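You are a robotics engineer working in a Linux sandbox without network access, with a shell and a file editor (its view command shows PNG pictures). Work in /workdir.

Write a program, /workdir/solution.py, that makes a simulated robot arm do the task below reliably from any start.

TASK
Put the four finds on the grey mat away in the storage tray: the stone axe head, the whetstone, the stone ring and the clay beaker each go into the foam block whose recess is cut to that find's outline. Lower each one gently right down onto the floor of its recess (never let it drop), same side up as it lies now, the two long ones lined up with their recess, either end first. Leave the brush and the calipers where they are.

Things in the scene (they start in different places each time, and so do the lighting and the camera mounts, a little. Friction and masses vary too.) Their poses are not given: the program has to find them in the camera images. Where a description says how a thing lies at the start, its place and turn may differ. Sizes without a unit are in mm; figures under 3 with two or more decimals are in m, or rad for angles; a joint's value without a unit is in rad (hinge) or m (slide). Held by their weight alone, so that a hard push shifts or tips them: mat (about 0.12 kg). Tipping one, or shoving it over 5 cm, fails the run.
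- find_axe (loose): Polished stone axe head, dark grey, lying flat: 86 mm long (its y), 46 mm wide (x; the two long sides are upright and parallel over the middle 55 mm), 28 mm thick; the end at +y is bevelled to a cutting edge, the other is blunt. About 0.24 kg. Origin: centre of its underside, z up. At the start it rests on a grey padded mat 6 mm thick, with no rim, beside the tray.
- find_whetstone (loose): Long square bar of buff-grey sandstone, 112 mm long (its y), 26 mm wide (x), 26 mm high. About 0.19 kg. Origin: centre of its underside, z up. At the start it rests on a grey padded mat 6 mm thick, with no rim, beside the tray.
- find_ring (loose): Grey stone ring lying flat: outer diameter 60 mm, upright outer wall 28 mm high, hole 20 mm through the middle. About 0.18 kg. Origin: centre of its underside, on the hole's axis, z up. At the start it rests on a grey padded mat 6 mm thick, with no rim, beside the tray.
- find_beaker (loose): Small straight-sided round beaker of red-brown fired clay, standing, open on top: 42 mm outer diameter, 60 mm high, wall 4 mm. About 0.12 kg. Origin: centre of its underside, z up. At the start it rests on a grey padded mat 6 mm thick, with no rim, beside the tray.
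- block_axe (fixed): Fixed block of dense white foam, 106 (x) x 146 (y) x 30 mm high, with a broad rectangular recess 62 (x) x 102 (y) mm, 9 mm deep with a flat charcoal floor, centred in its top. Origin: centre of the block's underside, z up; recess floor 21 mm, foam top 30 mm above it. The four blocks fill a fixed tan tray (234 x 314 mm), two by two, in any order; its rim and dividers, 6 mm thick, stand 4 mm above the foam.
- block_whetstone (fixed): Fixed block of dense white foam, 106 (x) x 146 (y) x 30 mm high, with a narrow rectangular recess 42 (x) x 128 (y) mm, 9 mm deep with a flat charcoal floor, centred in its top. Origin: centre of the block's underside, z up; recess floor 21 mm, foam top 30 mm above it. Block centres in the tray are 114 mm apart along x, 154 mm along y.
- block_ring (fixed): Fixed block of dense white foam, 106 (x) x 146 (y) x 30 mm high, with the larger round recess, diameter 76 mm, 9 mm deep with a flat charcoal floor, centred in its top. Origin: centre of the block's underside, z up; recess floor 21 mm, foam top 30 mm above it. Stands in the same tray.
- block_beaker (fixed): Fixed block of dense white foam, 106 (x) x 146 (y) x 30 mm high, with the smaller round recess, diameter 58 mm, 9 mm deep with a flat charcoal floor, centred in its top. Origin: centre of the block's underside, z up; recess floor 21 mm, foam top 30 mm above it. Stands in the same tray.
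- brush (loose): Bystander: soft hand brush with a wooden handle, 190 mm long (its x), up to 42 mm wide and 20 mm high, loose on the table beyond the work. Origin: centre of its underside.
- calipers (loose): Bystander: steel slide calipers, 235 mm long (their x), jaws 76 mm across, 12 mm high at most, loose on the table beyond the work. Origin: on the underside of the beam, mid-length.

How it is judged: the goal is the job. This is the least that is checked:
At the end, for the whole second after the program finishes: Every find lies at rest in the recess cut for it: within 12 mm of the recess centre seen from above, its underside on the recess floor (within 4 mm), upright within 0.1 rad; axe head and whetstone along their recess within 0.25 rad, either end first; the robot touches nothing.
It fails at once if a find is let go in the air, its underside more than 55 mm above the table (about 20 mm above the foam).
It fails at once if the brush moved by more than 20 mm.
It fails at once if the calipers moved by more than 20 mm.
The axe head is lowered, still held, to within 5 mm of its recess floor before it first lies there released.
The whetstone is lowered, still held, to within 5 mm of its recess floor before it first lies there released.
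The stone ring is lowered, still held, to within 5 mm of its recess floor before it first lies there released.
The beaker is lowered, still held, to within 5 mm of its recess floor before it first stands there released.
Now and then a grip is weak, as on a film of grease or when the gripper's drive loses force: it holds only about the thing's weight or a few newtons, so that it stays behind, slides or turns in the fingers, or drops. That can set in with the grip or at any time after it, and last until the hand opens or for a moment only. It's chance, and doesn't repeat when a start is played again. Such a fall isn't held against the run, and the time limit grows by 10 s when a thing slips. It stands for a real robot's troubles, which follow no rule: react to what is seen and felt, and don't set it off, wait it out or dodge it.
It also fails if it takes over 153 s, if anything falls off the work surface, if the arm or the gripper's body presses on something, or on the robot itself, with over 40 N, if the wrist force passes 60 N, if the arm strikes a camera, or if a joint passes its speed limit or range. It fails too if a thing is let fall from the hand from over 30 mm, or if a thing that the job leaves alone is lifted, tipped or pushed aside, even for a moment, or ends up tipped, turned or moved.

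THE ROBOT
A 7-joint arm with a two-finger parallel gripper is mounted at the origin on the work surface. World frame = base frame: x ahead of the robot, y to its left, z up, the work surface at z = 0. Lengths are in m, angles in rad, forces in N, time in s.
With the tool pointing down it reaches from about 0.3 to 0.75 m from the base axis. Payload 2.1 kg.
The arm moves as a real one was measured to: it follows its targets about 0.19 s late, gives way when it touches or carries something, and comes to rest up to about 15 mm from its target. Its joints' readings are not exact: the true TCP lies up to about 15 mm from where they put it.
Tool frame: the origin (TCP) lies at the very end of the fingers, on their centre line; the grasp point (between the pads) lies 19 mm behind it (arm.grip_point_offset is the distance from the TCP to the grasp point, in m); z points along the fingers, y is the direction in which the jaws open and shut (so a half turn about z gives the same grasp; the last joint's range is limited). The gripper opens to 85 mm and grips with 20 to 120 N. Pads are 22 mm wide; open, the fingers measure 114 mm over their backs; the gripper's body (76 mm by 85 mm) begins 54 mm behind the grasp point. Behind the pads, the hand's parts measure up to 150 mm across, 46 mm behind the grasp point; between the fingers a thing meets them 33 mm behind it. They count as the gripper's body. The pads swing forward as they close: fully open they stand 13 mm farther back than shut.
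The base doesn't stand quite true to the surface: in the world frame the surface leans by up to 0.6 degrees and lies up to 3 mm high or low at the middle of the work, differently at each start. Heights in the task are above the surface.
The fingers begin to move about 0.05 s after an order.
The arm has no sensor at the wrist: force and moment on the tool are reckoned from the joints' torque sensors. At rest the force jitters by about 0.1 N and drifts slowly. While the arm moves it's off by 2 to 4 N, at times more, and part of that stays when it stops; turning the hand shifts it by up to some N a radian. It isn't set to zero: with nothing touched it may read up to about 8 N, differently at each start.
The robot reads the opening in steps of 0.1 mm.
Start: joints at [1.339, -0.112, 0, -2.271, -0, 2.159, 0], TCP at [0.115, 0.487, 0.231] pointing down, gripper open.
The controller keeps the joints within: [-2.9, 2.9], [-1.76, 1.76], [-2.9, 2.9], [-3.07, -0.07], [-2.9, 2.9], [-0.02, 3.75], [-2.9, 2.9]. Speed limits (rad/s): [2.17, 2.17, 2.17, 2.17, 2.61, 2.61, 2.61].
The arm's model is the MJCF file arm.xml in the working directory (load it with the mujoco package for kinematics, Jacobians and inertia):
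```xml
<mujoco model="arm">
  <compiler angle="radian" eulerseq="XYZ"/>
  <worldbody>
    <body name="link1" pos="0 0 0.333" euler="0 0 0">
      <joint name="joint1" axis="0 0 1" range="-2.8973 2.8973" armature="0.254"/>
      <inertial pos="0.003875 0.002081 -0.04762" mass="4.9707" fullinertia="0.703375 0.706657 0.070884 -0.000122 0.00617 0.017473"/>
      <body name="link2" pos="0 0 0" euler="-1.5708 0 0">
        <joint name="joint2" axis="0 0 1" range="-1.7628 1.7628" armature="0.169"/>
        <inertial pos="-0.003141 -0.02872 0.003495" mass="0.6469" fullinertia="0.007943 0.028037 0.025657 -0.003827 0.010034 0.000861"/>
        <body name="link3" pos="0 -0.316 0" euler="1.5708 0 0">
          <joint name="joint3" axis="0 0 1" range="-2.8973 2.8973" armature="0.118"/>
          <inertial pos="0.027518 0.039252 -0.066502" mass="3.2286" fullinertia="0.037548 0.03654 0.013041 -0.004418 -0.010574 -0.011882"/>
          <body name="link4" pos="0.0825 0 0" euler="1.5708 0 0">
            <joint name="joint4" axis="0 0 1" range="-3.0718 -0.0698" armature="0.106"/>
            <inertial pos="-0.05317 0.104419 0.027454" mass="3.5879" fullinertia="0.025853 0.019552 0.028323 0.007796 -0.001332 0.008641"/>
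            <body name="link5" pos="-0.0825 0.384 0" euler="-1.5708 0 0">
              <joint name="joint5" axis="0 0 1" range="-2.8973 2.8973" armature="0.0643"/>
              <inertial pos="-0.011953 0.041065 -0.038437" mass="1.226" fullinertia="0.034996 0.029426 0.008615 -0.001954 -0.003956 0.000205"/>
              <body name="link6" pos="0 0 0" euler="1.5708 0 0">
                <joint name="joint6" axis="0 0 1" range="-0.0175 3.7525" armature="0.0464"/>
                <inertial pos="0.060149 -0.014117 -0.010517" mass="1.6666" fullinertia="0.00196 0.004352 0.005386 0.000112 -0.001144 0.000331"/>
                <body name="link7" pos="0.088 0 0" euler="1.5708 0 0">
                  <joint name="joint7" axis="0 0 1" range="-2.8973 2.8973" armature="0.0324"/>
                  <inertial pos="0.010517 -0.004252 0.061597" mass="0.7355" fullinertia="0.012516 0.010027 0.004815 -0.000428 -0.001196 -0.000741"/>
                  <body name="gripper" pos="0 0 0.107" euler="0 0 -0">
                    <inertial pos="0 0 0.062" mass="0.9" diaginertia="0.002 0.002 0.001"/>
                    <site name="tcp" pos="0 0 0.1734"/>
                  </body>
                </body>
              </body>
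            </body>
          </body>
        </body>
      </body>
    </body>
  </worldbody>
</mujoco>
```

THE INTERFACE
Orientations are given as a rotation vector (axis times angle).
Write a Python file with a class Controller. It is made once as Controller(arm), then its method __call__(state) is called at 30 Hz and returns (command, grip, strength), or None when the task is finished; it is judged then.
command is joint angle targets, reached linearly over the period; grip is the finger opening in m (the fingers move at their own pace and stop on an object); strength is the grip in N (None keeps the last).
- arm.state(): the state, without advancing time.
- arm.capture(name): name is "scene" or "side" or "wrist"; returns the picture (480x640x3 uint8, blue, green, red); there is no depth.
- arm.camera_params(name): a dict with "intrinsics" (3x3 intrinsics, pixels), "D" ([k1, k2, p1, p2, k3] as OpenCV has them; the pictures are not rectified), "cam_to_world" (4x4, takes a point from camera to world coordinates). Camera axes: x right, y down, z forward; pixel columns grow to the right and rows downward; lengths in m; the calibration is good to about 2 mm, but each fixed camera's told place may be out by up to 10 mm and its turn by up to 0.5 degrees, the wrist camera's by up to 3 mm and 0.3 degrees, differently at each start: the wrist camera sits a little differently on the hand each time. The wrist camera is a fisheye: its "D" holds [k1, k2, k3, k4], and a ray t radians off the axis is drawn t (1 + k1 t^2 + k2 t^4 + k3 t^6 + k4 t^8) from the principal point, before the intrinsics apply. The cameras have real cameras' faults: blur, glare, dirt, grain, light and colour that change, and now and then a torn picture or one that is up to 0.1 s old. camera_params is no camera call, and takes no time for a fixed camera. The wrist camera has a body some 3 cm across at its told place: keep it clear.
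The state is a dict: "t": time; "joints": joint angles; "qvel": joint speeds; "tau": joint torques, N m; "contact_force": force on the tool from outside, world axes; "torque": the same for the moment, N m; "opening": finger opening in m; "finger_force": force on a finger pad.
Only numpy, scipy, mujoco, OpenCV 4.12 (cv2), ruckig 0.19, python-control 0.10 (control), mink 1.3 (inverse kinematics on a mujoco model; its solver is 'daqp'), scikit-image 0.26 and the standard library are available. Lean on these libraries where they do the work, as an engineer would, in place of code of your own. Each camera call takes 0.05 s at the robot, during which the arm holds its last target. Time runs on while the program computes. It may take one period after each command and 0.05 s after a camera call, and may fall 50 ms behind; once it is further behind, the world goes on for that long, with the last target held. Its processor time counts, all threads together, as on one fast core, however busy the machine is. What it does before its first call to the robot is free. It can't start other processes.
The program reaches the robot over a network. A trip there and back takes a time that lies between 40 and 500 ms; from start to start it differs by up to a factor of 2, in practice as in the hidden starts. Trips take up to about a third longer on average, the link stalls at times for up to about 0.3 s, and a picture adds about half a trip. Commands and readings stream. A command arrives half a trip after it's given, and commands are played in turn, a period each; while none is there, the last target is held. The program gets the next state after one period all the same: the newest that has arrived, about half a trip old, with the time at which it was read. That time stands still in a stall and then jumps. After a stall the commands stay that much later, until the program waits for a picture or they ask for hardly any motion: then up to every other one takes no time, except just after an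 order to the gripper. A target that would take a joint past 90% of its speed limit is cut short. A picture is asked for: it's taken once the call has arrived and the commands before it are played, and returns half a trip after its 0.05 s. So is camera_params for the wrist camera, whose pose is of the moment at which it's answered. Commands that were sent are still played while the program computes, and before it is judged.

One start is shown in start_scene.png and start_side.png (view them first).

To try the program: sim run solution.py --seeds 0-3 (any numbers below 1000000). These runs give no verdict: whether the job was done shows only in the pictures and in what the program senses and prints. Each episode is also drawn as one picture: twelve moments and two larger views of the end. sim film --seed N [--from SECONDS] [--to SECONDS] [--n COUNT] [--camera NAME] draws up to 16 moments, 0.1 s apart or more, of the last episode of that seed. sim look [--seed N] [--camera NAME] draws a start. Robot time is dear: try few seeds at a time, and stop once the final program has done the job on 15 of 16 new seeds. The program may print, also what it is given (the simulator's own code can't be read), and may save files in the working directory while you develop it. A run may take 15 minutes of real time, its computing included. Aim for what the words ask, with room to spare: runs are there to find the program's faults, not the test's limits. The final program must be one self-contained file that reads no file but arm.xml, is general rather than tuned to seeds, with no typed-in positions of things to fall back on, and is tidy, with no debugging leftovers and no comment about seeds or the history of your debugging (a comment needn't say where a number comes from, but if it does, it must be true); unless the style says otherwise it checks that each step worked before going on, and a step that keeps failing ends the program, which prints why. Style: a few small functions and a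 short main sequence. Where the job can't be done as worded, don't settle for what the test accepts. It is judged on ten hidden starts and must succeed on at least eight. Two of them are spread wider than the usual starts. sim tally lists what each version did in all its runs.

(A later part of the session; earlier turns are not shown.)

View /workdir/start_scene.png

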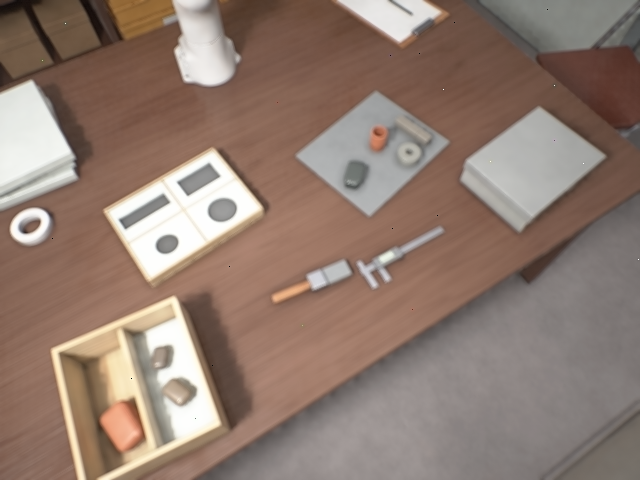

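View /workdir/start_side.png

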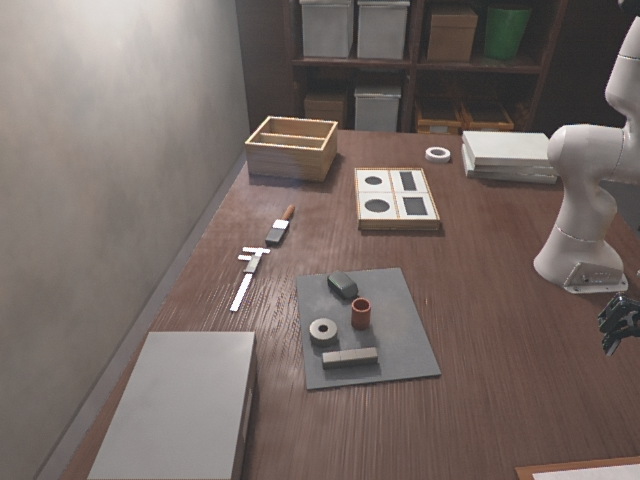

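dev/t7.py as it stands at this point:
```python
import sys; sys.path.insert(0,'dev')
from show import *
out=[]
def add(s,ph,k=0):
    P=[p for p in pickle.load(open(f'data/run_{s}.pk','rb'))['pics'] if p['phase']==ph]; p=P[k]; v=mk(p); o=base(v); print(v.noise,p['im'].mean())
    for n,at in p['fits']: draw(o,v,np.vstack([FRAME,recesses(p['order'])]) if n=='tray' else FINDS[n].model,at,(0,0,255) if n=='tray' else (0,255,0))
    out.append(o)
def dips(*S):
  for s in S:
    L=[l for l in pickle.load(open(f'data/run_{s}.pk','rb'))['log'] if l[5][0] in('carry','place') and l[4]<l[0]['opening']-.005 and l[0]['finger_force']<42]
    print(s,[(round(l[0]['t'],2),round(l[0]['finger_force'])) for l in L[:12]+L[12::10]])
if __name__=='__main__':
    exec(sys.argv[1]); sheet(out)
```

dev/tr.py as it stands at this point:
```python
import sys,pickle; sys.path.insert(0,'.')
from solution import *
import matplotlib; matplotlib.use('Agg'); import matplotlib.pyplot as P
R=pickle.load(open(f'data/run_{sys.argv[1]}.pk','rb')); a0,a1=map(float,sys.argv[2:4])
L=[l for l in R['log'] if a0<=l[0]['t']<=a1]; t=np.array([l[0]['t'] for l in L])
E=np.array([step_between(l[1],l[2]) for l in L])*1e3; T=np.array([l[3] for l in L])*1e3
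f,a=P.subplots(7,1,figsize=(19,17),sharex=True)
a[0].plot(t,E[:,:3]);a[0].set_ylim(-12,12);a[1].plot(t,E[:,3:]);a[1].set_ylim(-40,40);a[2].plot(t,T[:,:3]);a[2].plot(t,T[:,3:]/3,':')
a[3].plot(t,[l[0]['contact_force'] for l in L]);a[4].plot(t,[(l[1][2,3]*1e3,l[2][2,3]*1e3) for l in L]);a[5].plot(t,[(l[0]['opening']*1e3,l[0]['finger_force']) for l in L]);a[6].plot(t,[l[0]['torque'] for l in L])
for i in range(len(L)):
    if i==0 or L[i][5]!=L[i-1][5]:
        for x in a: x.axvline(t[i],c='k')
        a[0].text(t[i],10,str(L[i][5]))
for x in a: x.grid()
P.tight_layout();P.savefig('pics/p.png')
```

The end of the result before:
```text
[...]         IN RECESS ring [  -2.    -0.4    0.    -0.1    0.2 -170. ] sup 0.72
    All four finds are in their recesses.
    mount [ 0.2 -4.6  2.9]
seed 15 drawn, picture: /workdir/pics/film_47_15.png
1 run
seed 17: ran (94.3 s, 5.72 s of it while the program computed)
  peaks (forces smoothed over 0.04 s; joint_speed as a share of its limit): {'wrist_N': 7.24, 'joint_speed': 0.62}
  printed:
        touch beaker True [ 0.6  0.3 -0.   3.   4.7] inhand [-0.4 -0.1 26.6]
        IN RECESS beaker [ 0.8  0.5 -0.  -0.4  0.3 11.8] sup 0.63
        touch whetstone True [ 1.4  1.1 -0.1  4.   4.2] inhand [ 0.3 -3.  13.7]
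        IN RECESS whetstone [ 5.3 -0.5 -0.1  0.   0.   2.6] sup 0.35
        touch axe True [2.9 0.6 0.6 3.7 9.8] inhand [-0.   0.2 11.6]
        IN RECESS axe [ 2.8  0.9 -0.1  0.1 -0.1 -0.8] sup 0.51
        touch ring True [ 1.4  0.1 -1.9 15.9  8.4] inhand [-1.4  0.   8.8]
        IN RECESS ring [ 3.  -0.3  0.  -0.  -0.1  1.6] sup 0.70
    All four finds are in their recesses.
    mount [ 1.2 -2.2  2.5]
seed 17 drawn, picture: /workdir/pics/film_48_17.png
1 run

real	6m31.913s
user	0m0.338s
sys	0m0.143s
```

```bash
cd /workdir; for s in 10 11 12 14 15 17; do cp data/run_$s.pk data/old/e$s.pk; done; python dev/t7.py "w='whetstone';add(11,('place','beaker'));add(11,('aim',w),1);add(11,('carry',w));add(11,('place',w));add(11,('place',w),1);add(11,('verify',w));add(11,('relocate',w),1);add(11,('aim',w),2);add(11,('relocate',w),2);dips(11,12,17)"; cp pics/m.png pics/m2.png; python dev/t7.py "w='axe';add(12,('relocate',w));add(12,('relocate',w),1);add(12,('place',w));add(12,('verify',w));add(12,('relocate',w),2);add(12,('aim',w),2);w='whetstone';add(17,('carry',w));add(17,('place',w));add(17,('verify',w))"; python dev/tr.py 11 20 64
```

View /workdir/pics/m2.png

View /workdir/pics/m.png

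View /workdir/pics/p.png

```text
0.006 122.82304904513889
0.006 129.33737413194444
0.006 135.18601236979165
0.006 92.72974175347223
0.006 91.15800238715278
0.006 100.89422526041666
0.006 97.77442708333334
0.006 109.61467122395834
0.006 90.40856336805555
11 [(21.68, 41), (21.72, 41), (21.75, 40), (21.78, 40), (22.46, 40), (22.49, 40), (22.52, 40), (22.56, 40), (22.59, 40), (22.62, 40), (22.66, 40), (22.69, 40), (22.73, 40), (23.06, 40), (23.39, 40), (23.73, 40), (24.05, 40), (24.39, 40), (24.73, 40), (25.06, 40), (25.39, 41), (25.73, 40)]
12 []
17 []
0.10557228 0.0433203125
0.006324481 6.168809678819445
0.006 6.433626302083334
0.006 8.072239583333333
0.011855534 8.694447699652779
0.006 9.153370225694445
0.0070418688 10.228153211805555
0.014292911 2.452709418402778
0.006 15.53638671875
```

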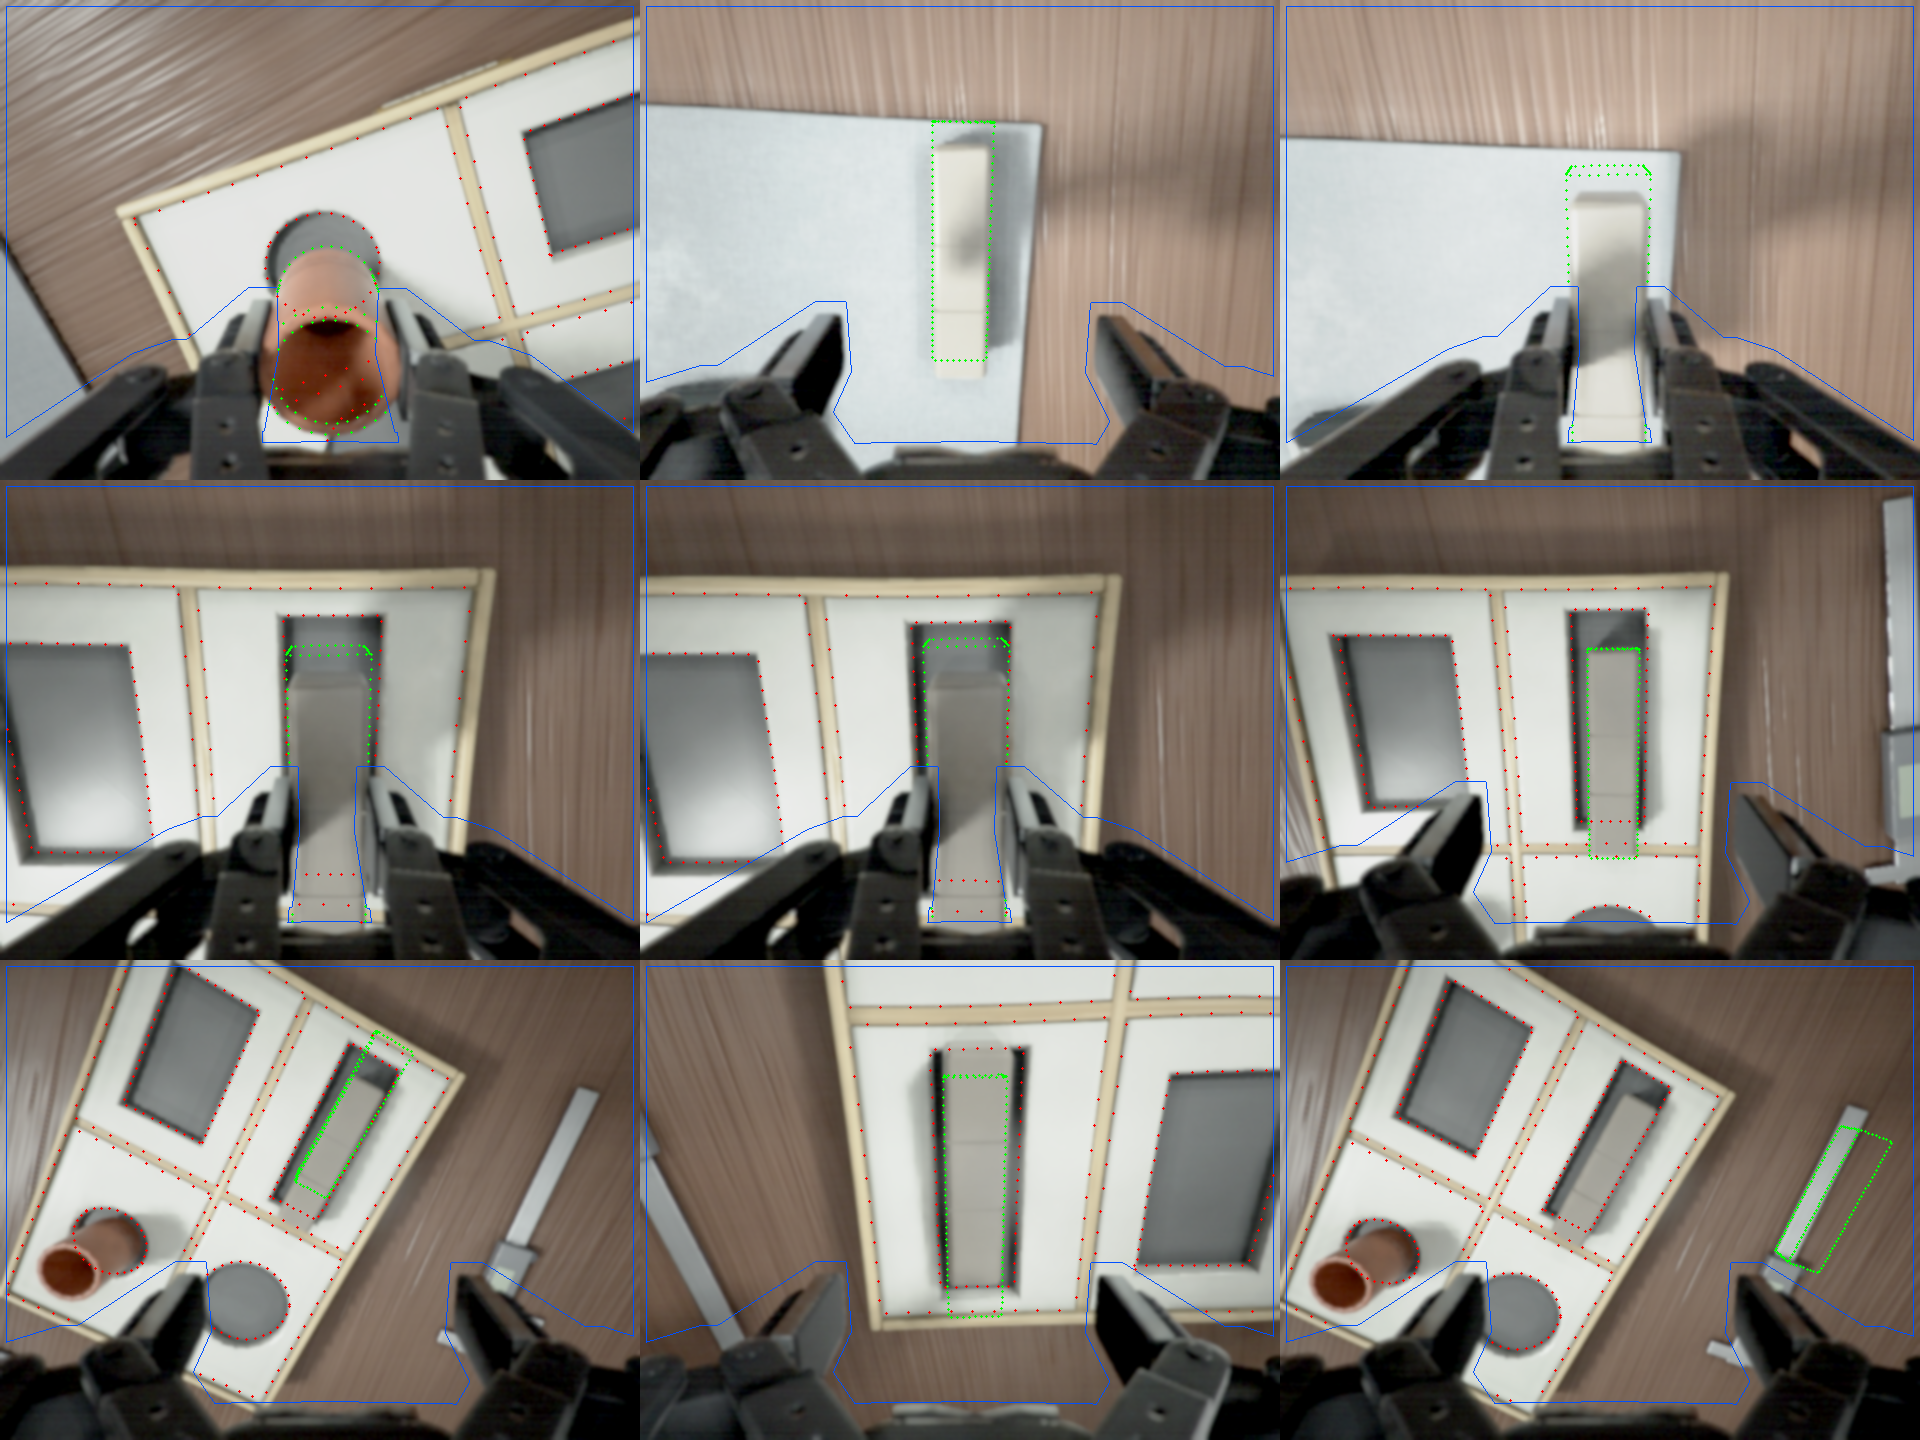

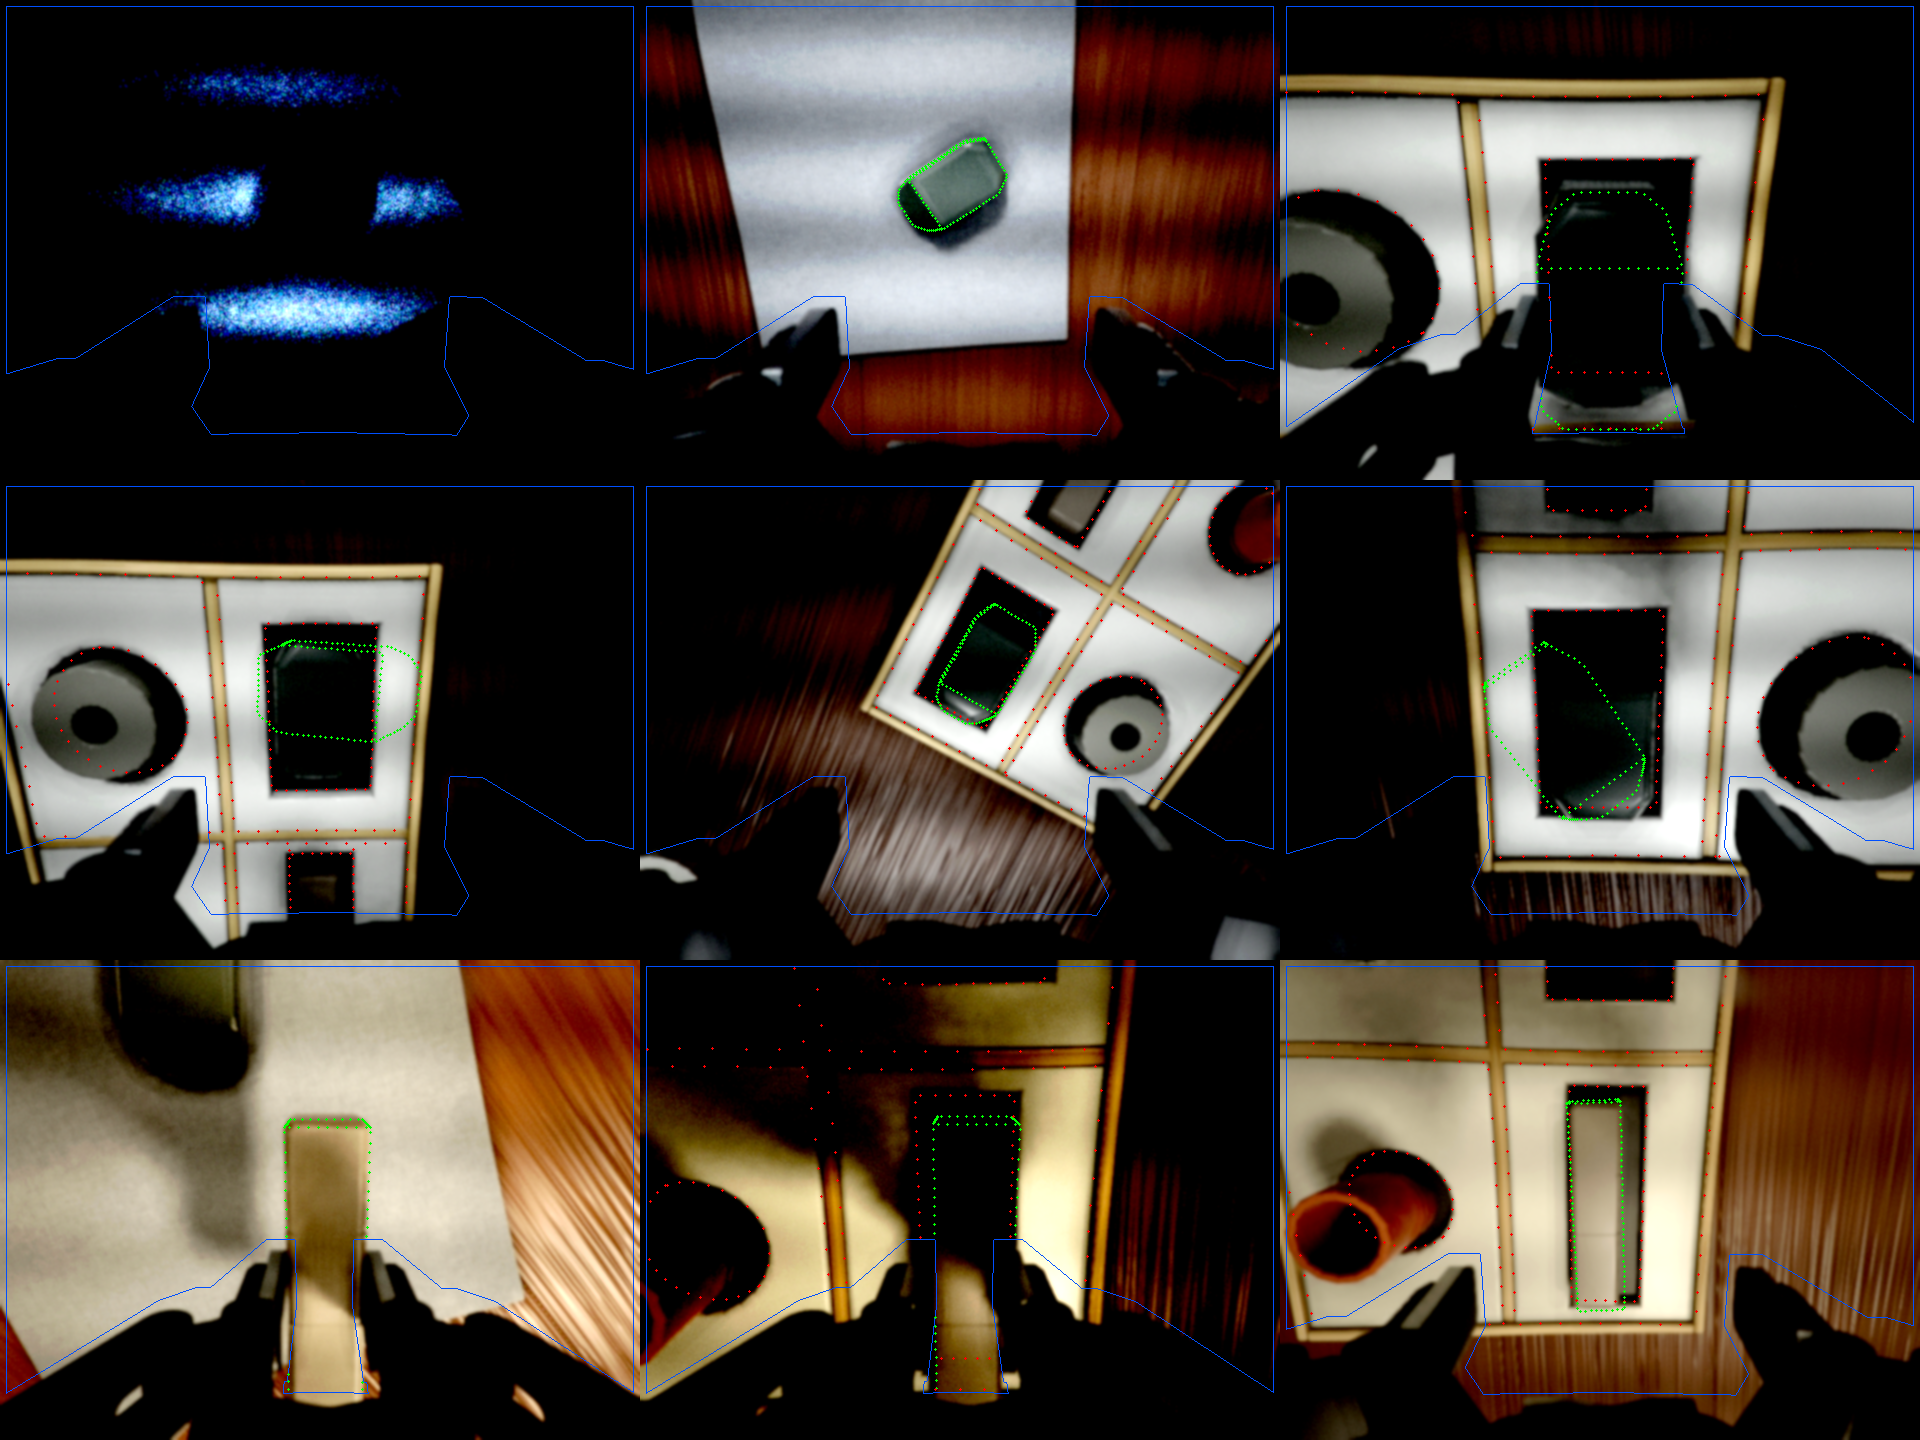

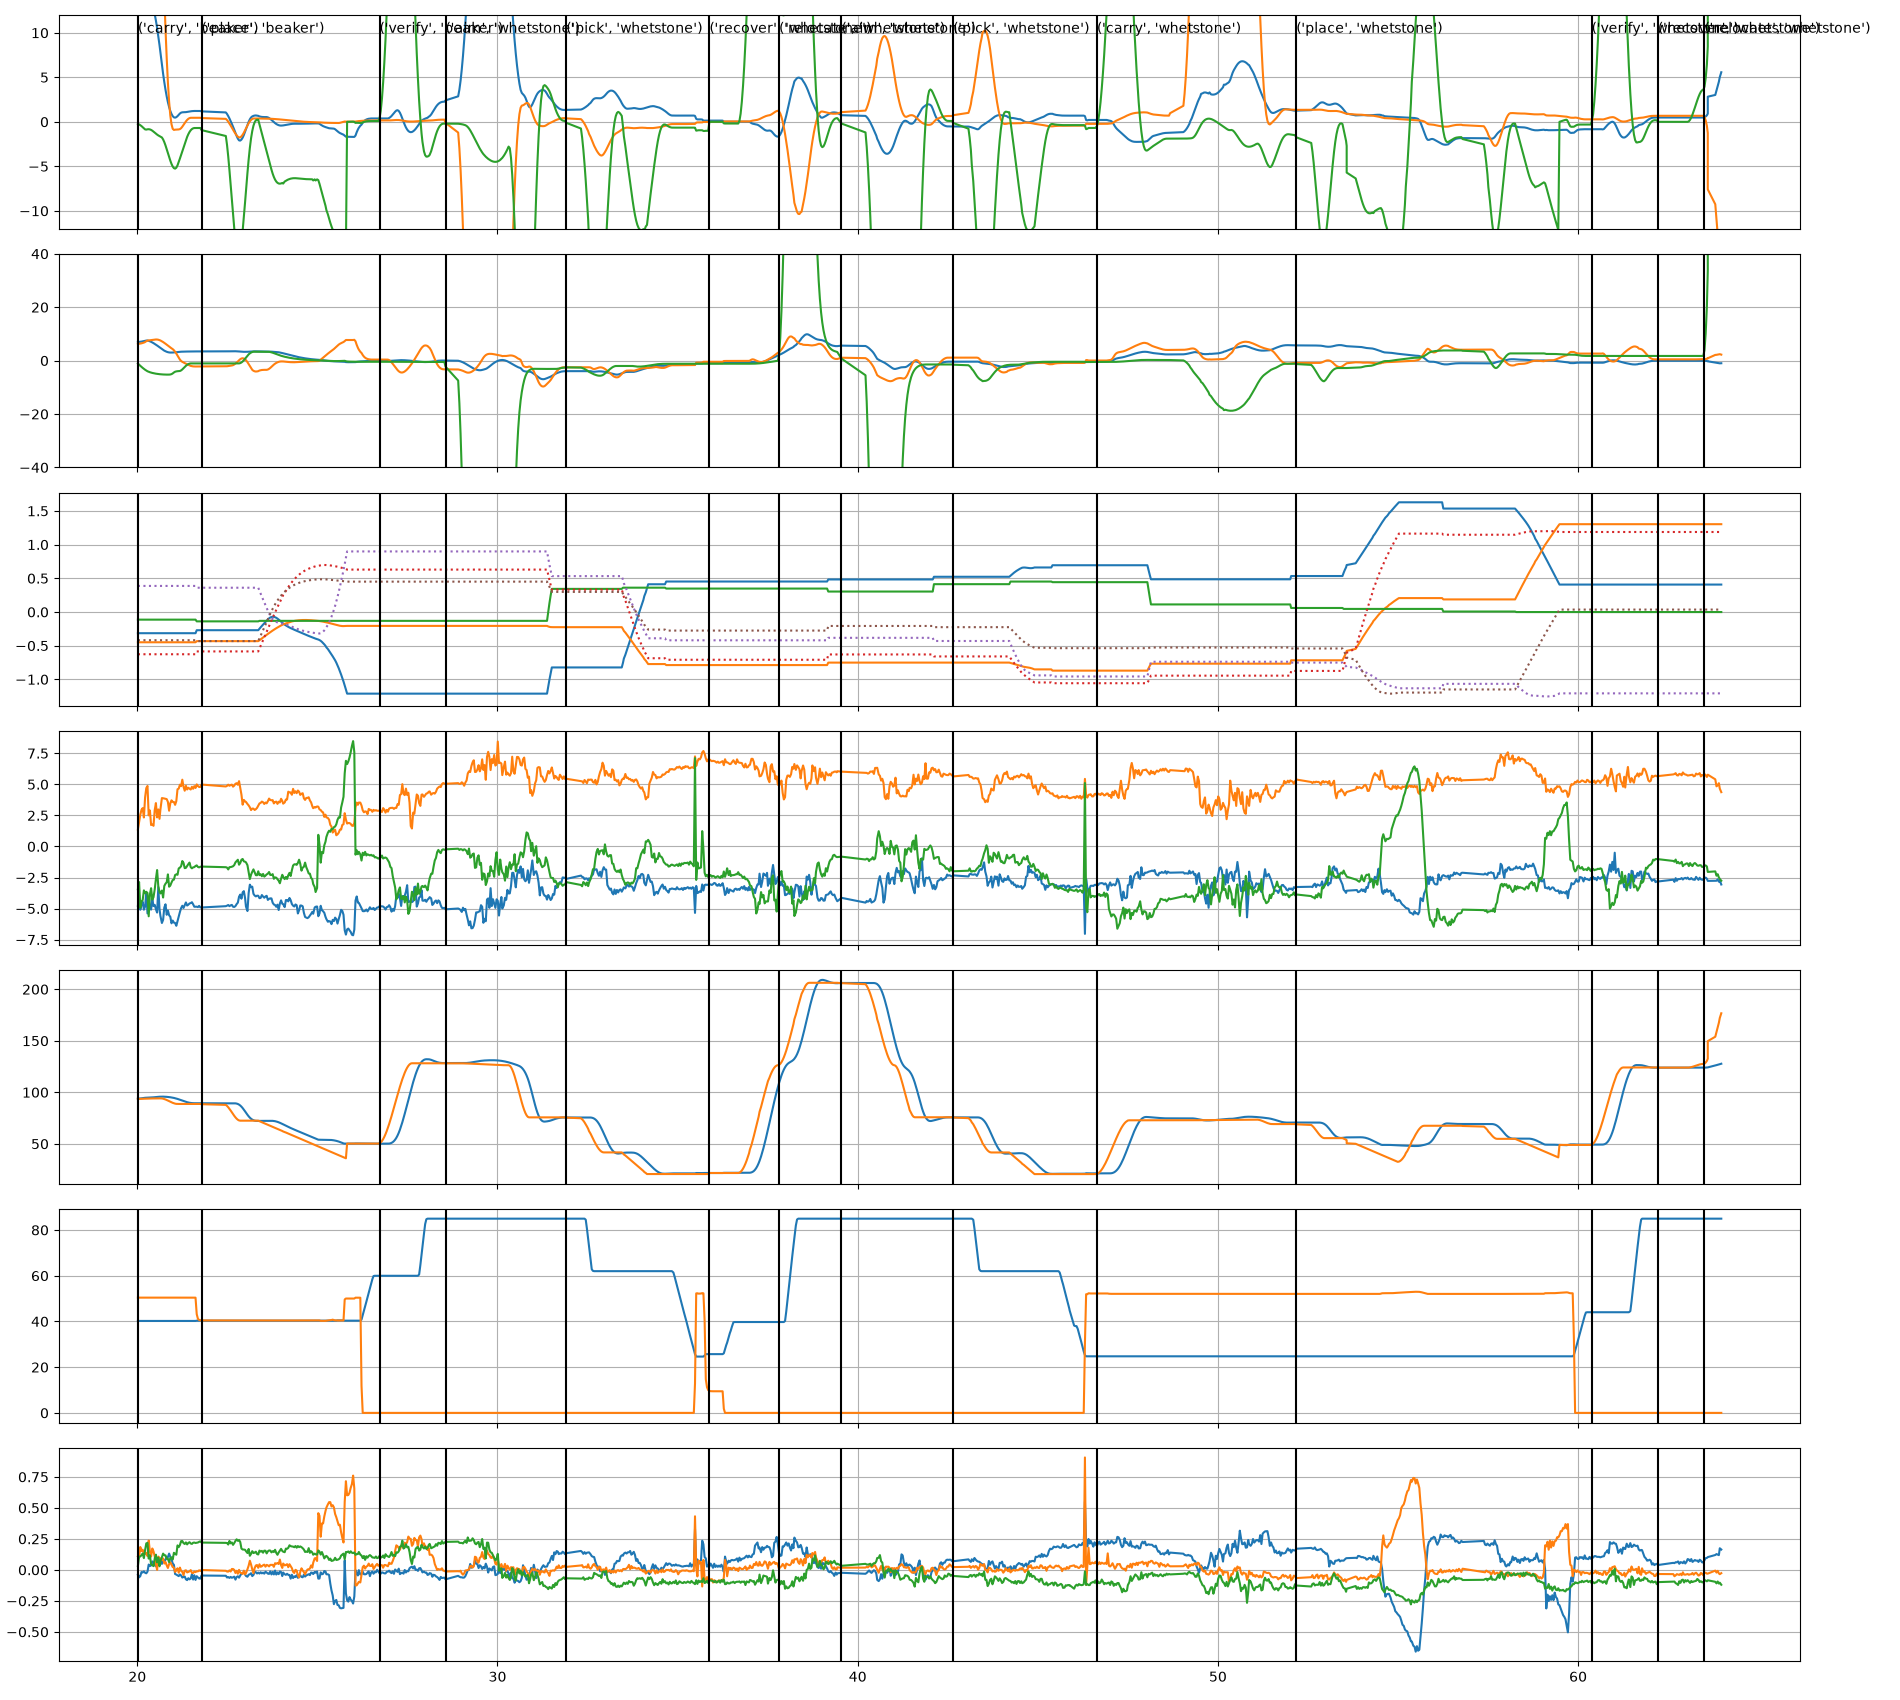

